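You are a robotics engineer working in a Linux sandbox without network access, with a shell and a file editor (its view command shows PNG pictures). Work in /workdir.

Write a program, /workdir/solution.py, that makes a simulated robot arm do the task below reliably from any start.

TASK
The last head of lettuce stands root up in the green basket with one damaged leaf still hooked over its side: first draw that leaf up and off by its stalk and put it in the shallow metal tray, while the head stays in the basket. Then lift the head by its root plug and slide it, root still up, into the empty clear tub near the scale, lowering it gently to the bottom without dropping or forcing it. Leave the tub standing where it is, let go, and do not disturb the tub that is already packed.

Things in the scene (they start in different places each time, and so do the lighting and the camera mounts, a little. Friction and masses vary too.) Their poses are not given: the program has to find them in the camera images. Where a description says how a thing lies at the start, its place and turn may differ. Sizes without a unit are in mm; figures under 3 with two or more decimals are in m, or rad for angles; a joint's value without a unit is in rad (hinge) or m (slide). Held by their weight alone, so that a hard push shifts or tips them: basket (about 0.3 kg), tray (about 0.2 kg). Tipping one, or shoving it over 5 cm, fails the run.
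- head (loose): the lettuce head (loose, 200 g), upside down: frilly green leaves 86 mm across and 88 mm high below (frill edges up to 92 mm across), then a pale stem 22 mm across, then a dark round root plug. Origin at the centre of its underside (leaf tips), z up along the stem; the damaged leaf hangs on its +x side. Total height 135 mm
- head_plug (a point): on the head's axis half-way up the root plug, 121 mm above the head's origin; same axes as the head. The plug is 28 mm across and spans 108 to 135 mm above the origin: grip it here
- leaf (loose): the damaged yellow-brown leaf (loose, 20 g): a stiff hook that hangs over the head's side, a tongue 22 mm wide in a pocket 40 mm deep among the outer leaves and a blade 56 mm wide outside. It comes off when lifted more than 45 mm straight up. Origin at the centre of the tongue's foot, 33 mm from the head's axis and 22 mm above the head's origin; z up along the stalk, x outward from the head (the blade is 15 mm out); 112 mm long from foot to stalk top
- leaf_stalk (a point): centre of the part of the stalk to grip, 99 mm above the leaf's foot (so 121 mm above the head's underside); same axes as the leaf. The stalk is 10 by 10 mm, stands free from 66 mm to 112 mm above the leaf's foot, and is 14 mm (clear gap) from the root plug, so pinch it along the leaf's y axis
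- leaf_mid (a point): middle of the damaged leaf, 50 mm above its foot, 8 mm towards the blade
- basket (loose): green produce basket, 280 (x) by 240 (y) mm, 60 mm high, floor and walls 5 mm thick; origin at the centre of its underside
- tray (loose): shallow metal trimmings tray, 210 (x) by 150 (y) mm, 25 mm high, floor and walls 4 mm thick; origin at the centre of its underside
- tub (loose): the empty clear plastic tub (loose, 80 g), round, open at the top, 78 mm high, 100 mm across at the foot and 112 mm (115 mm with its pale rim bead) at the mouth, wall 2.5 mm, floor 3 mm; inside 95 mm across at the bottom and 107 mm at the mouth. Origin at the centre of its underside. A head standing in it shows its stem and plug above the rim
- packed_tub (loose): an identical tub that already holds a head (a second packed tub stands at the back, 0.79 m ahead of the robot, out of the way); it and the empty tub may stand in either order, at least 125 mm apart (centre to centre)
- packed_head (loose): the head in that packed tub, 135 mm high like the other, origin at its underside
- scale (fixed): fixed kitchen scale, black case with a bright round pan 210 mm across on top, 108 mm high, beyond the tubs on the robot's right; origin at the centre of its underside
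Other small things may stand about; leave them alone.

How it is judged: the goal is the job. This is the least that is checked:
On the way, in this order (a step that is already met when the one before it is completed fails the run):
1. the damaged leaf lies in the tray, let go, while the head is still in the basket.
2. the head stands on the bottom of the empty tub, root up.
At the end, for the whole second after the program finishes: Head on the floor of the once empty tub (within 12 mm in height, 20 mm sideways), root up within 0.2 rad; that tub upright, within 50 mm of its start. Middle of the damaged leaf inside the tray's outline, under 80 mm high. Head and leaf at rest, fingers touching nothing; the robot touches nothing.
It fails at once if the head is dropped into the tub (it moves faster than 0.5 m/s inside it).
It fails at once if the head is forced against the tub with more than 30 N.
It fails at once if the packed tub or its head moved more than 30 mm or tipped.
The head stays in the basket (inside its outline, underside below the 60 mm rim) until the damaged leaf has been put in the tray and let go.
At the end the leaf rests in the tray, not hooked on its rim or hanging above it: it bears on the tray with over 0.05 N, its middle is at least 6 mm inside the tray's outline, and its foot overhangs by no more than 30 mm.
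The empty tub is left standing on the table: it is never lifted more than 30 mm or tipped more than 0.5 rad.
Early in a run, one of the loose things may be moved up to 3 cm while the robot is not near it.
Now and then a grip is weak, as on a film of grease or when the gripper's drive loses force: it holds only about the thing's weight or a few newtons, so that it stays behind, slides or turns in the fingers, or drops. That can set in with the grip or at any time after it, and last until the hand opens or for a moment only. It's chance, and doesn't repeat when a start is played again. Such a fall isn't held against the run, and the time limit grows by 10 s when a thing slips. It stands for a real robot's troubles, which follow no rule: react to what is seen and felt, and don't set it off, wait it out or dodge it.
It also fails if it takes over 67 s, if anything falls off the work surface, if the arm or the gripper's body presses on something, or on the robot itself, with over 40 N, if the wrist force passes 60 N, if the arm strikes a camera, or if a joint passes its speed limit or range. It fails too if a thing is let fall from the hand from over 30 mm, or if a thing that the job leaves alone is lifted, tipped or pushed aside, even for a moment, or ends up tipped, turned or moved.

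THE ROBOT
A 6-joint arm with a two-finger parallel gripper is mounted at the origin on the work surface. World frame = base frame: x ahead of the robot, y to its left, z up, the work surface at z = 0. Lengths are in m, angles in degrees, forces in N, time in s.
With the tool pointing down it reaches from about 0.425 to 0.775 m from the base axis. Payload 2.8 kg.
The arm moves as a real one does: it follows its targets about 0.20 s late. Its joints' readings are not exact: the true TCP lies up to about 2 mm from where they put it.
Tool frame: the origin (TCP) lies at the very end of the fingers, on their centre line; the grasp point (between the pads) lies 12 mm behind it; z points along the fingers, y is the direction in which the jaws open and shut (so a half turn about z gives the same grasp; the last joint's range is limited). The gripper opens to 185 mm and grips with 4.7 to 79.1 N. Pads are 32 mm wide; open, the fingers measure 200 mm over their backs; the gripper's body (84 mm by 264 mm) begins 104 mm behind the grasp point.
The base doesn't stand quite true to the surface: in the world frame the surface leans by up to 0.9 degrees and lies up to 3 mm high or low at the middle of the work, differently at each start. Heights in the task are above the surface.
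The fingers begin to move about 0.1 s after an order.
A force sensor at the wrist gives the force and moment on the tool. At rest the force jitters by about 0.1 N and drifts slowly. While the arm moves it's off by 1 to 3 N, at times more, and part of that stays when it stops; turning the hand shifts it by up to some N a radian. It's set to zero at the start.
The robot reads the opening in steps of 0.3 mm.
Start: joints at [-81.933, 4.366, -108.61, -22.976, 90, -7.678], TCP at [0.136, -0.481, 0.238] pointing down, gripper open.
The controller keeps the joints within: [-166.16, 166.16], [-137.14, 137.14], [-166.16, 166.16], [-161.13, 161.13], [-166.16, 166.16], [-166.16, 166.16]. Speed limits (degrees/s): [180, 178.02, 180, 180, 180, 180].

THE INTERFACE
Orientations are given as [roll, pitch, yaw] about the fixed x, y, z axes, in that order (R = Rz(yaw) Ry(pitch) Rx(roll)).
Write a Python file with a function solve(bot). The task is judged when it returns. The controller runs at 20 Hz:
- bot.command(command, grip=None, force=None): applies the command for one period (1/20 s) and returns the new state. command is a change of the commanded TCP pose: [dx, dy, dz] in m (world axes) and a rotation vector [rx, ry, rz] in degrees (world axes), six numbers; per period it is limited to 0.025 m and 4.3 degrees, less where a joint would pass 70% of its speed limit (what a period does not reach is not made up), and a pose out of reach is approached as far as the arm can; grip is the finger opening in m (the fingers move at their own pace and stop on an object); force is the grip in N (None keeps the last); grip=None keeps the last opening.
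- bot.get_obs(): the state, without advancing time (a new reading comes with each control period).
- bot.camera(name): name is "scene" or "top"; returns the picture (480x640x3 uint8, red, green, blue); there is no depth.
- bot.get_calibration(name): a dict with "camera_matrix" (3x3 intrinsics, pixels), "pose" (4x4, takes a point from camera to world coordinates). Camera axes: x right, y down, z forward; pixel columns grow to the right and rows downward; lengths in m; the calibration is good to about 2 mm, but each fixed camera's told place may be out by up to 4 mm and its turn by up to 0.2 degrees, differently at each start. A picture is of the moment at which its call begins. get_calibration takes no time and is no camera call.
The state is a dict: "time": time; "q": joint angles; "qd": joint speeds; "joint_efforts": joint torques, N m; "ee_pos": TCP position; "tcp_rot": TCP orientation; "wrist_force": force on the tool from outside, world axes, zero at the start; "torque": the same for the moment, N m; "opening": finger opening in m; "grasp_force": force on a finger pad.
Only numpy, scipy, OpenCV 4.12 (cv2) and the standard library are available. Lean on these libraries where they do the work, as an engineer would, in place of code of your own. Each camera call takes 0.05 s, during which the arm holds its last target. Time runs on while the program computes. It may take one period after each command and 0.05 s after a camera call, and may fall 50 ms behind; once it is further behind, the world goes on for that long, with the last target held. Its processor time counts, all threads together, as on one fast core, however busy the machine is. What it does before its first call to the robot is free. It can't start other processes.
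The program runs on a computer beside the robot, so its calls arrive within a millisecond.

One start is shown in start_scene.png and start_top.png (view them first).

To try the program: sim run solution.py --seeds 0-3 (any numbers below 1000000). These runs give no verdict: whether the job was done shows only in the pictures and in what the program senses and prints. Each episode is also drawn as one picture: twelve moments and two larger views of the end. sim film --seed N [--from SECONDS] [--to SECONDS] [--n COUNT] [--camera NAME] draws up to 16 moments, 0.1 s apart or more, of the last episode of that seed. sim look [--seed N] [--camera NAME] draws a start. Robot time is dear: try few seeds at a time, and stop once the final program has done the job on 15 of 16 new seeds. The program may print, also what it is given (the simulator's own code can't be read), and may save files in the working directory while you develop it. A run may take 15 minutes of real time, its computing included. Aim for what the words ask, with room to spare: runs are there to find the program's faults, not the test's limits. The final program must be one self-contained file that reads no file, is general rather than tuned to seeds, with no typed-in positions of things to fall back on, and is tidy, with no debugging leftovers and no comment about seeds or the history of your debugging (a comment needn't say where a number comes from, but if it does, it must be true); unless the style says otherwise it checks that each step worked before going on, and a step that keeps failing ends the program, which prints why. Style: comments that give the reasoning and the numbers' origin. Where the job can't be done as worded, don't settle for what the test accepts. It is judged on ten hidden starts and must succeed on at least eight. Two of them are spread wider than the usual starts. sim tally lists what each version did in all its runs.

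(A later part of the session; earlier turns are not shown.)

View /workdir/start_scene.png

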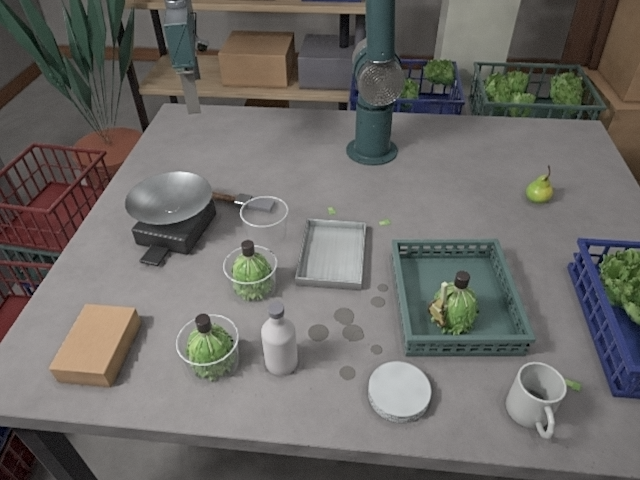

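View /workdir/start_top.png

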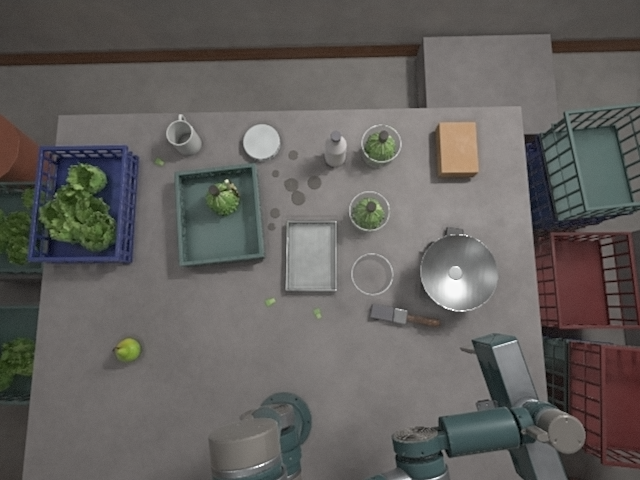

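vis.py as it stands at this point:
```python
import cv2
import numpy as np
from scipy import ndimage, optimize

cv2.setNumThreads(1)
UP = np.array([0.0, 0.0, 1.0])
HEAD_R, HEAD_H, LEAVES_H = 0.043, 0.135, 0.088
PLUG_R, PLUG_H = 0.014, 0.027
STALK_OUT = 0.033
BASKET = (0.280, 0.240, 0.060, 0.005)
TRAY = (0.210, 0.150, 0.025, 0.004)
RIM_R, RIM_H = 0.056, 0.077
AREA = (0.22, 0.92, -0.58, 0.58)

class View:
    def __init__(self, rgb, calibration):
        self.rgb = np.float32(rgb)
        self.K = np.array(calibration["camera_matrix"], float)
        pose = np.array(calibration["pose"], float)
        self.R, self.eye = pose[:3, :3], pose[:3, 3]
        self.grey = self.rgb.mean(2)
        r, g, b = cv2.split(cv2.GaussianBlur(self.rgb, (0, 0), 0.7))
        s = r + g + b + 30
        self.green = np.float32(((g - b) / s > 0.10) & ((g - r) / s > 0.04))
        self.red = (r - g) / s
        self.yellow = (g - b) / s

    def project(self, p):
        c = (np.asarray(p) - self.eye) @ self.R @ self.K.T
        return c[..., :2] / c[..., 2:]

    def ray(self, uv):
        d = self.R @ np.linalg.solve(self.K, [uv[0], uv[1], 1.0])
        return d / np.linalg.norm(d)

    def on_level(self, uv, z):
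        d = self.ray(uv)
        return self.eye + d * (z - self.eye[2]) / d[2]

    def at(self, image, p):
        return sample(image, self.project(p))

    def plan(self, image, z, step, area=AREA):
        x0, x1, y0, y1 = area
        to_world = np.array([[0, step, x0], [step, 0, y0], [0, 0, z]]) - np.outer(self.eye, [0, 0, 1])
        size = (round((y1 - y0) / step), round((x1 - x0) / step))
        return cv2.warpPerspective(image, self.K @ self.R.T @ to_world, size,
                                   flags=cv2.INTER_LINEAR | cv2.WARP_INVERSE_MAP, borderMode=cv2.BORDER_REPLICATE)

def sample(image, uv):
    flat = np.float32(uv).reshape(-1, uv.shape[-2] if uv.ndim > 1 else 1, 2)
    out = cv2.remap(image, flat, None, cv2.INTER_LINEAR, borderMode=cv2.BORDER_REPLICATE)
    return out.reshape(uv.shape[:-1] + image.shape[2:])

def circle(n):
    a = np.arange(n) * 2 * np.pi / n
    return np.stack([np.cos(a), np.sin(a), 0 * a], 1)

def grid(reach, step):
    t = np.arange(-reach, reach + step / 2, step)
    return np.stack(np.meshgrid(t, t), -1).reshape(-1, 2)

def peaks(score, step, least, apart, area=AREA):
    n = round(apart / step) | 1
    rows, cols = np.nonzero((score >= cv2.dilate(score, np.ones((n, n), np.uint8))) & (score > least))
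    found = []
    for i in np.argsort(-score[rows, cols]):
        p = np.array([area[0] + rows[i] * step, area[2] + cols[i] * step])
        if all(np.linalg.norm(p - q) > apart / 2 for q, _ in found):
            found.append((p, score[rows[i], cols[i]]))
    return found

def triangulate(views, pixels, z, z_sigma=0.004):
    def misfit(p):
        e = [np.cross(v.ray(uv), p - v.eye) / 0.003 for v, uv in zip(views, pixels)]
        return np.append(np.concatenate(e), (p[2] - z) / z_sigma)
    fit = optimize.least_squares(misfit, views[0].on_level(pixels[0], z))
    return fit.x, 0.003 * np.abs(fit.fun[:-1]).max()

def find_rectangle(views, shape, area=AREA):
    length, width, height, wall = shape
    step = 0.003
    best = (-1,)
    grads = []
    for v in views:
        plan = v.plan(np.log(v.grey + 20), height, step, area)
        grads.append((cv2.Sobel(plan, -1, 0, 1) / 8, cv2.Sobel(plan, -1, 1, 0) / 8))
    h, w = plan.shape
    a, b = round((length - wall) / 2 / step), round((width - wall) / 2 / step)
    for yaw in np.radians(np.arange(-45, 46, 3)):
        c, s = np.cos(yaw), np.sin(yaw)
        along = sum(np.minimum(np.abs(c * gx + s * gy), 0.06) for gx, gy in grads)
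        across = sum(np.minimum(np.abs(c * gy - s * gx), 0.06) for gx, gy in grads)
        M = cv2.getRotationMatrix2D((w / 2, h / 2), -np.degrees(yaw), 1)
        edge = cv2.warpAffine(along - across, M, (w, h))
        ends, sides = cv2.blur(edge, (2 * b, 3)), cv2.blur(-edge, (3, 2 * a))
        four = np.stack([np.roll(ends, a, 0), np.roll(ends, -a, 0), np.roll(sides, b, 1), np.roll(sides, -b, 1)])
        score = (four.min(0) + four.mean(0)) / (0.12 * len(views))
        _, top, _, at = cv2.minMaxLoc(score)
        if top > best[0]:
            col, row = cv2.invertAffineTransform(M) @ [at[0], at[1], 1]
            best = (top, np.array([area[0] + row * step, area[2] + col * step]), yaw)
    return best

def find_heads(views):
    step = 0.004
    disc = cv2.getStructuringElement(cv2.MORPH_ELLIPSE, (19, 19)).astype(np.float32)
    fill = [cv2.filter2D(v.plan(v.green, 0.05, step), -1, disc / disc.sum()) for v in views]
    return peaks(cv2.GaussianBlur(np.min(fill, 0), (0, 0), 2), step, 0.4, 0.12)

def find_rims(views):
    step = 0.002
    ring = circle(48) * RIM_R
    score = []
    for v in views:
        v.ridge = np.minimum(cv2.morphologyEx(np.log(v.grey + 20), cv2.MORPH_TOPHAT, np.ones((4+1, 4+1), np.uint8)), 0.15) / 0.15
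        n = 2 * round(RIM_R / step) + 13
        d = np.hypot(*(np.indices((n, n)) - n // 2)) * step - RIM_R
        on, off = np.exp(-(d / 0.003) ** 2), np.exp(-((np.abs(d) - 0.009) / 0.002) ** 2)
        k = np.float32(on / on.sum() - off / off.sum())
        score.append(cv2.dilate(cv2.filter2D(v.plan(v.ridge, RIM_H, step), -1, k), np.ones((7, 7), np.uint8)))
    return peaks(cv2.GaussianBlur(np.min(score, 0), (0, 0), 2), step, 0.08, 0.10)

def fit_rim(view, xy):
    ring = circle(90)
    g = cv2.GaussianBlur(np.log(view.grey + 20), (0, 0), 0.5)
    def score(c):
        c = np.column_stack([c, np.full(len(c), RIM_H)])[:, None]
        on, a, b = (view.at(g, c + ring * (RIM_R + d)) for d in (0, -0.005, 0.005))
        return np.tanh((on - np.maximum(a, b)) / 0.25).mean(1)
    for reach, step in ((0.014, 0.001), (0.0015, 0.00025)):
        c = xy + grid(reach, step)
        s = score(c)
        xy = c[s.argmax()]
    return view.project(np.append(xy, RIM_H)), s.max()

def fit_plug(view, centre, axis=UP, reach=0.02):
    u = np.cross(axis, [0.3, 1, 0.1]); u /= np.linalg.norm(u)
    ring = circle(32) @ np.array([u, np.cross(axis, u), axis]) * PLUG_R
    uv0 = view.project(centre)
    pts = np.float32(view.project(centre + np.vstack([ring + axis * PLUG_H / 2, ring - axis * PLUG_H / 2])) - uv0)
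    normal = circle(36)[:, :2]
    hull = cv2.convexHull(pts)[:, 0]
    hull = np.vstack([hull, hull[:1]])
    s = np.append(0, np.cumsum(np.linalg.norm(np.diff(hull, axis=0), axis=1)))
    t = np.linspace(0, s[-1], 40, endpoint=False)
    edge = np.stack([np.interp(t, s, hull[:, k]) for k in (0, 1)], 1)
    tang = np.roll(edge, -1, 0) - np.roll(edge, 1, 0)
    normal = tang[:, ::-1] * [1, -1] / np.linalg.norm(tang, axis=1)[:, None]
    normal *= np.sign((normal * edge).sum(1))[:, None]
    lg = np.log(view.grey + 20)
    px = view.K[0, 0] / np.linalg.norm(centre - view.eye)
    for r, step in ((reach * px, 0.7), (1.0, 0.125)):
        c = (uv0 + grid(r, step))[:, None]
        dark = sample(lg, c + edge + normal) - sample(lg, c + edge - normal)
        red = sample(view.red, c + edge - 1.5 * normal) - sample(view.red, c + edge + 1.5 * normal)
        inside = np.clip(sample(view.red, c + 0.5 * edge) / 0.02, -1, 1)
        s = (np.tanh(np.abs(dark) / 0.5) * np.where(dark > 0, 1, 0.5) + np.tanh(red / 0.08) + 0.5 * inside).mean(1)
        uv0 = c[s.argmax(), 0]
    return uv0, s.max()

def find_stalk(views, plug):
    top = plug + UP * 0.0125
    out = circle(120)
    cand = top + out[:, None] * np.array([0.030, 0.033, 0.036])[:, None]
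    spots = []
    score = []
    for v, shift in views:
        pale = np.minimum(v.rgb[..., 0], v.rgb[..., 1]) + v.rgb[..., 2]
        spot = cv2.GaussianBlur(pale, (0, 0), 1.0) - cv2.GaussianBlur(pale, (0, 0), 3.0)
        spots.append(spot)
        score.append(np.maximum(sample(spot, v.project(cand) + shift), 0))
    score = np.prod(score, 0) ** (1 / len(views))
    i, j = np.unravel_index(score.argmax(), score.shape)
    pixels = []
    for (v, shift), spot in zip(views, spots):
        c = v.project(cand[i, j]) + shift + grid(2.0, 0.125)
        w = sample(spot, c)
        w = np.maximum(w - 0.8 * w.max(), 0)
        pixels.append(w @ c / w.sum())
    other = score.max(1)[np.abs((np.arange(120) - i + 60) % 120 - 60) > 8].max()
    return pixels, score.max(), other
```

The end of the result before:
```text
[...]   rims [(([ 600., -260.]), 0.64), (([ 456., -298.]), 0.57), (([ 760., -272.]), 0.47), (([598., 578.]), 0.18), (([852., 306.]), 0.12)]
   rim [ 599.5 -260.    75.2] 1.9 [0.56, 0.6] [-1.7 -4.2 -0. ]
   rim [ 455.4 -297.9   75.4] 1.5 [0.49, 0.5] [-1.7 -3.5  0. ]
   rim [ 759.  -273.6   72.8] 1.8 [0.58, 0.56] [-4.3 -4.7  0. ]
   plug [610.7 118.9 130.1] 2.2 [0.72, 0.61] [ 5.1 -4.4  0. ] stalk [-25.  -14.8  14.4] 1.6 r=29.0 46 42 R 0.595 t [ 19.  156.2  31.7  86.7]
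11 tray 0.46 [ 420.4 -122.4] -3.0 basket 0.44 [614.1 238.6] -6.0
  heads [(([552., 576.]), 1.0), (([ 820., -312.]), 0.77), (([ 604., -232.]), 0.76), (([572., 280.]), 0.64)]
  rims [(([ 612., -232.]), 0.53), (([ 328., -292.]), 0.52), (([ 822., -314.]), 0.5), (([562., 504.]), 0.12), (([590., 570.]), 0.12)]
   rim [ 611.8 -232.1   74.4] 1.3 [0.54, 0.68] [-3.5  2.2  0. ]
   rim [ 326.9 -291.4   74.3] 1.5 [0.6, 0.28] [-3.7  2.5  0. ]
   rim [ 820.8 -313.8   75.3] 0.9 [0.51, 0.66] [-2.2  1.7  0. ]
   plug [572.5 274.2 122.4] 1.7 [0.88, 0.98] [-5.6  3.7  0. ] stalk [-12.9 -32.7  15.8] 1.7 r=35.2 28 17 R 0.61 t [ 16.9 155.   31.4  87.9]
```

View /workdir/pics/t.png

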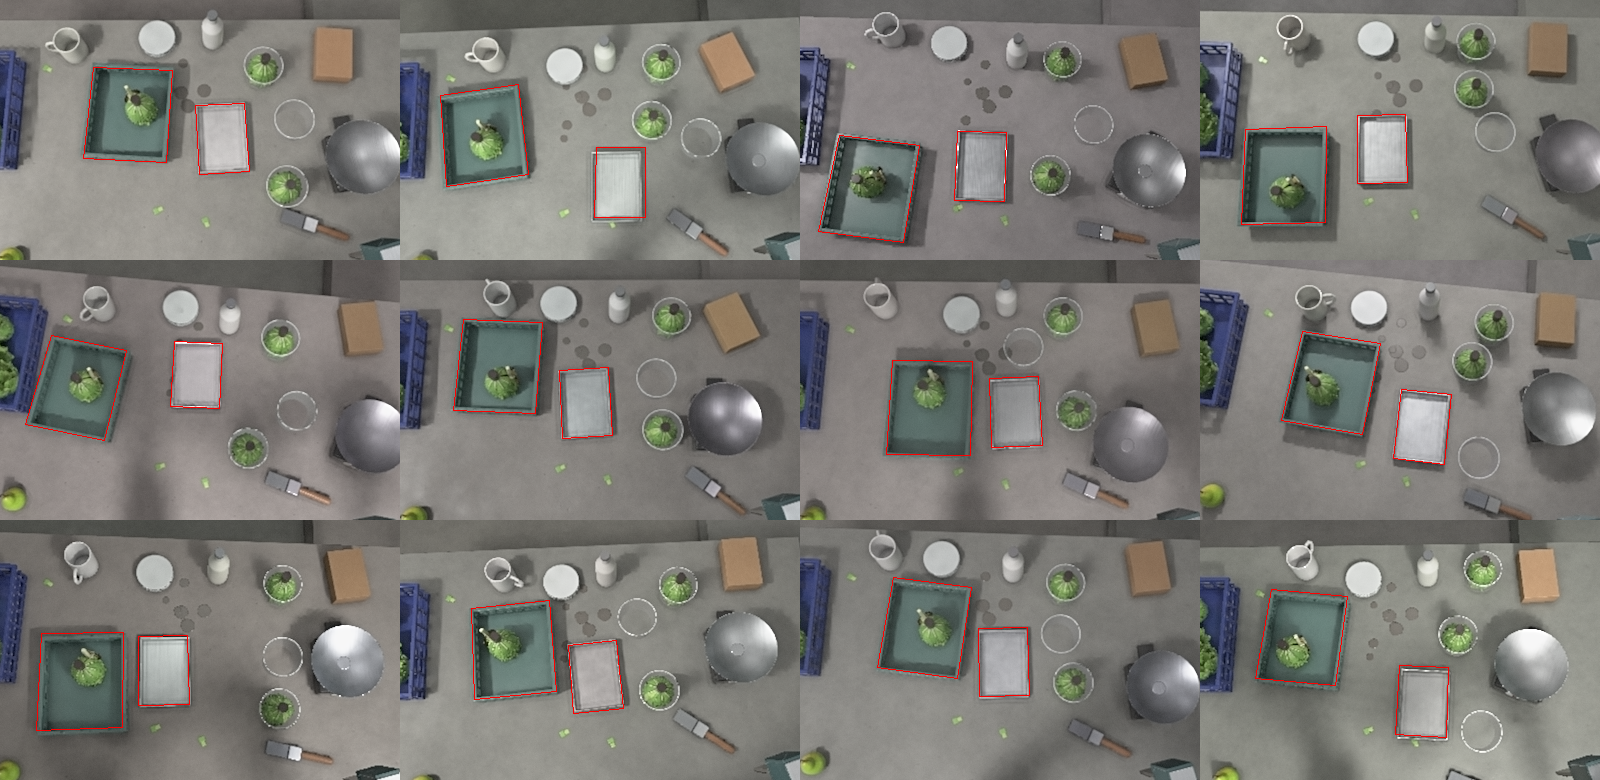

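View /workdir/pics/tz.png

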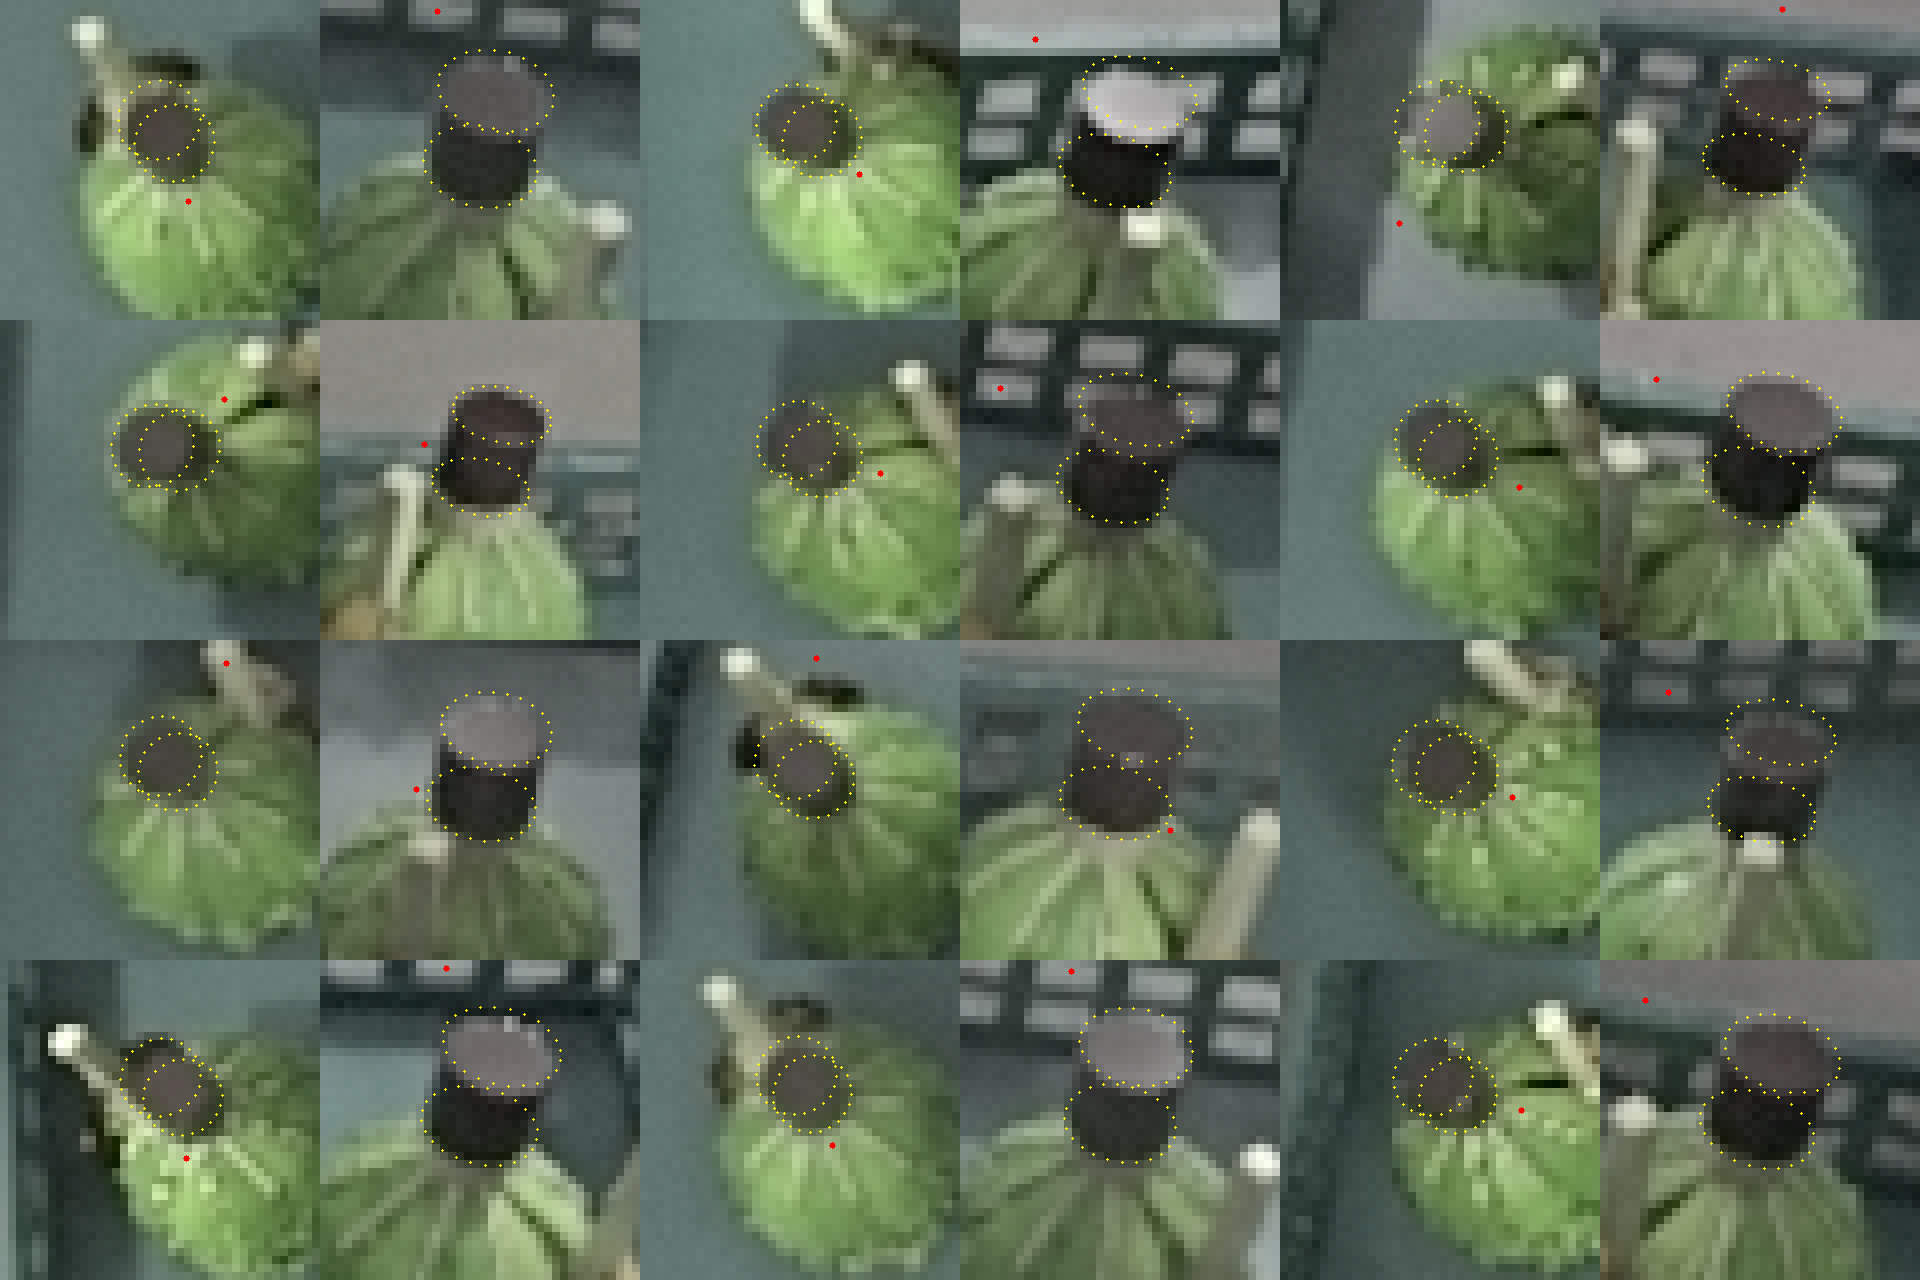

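```bash
cd /workdir; sed -i 's/cand = top + out\[:, None\] \* np.array(\[0.030, 0.033, 0.036\])\[:, None\]/cand = top + out[:, None] * np.repeat(np.arange(0.027,0.060,0.002),5)[:, None] + UP*np.tile(np.arange(-0.009,0.004,0.003),17)[:,None]/' vis.py; python3 tv.py | grep plug | cut -c1-170
```

View /workdir/pics/tz.png

```text
   plug [640.8  93.4 144.3] 0.3 [1.04, 0.71] [22.9  0.2  0. ] stalk [33.6 26.8  6.9] 0.3 r=43.0 110 50 R 0.685 t [ 25.1 153.   32.3 101.8]
   plug [552.3 274.1 125.5] 2.1 [0.78, 0.8] [-1.8  4.6  0. ] stalk [42.3 -4.   5.6] 2.8 r=42.5 146 58 R 0.653 t [ 21.5 150.9  32.6  87.4]
   plug [412.9 306.  135.9] 0.1 [0.66, 1.32] [13.3 -0.5  0. ] stalk [ 16.3 -39.4   6.9] 0.3 r=42.6 127 43 R 0.505 t [ 17.9 141.2  29.9  79.8]
   plug [358.  279.8 121.9] 0.6 [0.74, 1.49] [-6.2 -0.9  0. ] stalk [ 31.9 -30.7  10.3] 0.8 r=44.3 112 28 R 0.463 t [ 14.9 136.3  31.5  80.8]
   plug [555.6 292.8 135. ] 1.6 [0.84, 0.99] [12.  -3.9  0. ] stalk [ 28.  -33.9   7.1] 1.4 r=44.0 131 61 R 0.638 t [ 14.5 142.5  32.   90.1]
   plug [594.  216.  130.9] 0.2 [0.71, 0.82] [5.8 0.2 0. ] stalk [ 17.5 -40.    9.7] 0.3 r=43.6 134 41 R 0.636 t [ 16.7 149.2  35.   90.6]
   plug [572.9 131.8 128.5] 0.5 [0.65, 0.74] [ 2.8 -1.1  0. ] stalk [ 38.6 -18.    7.3] 0.9 r=42.6 109 36 R 0.622 t [ 16.3 145.2  32.6  80.6]
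   plug [543.9 182.7 133.3] 0.4 [0.94, 1.17] [ 9.5 -1.  -0. ] stalk [33.3 27.3  9.9] 1.5 r=43.1 122 31 R 0.614 t [ 17.7 150.2  33.3  93.6]
   plug [503.6 244.7 126.8] 0.5 [0.77, 0.69] [0.3 1.1 0. ] stalk [ 40.3 -10.6   5.2] 0.7 r=41.6 132 41 R 0.592 t [ 20.3 172.5  33.3  85.6]
   plug [619.6 219.3 134.7] 0.8 [1.17, 0.97] [10.9  1.5  0. ] stalk [17.7 37.6  4.7] 0.6 r=41.6 179 82 R 0.687 t [ 16.  142.8  29.8  83. ]
   plug [610.7 118.9 130.1] 2.2 [0.72, 0.61] [ 5.1 -4.4  0. ] stalk [31.1 30.   7.9] 2.3 r=43.2 131 49 R 0.659 t [ 15.8 152.3  33.5  86.5]
   plug [572.5 274.2 122.4] 1.7 [0.88, 0.98] [-5.6  3.7  0. ] stalk [ 21.4 -38.5   8.6] 0.9 r=44.1 148 49 R 0.639 t [ 17.2 154.   31.5  88.1]
```

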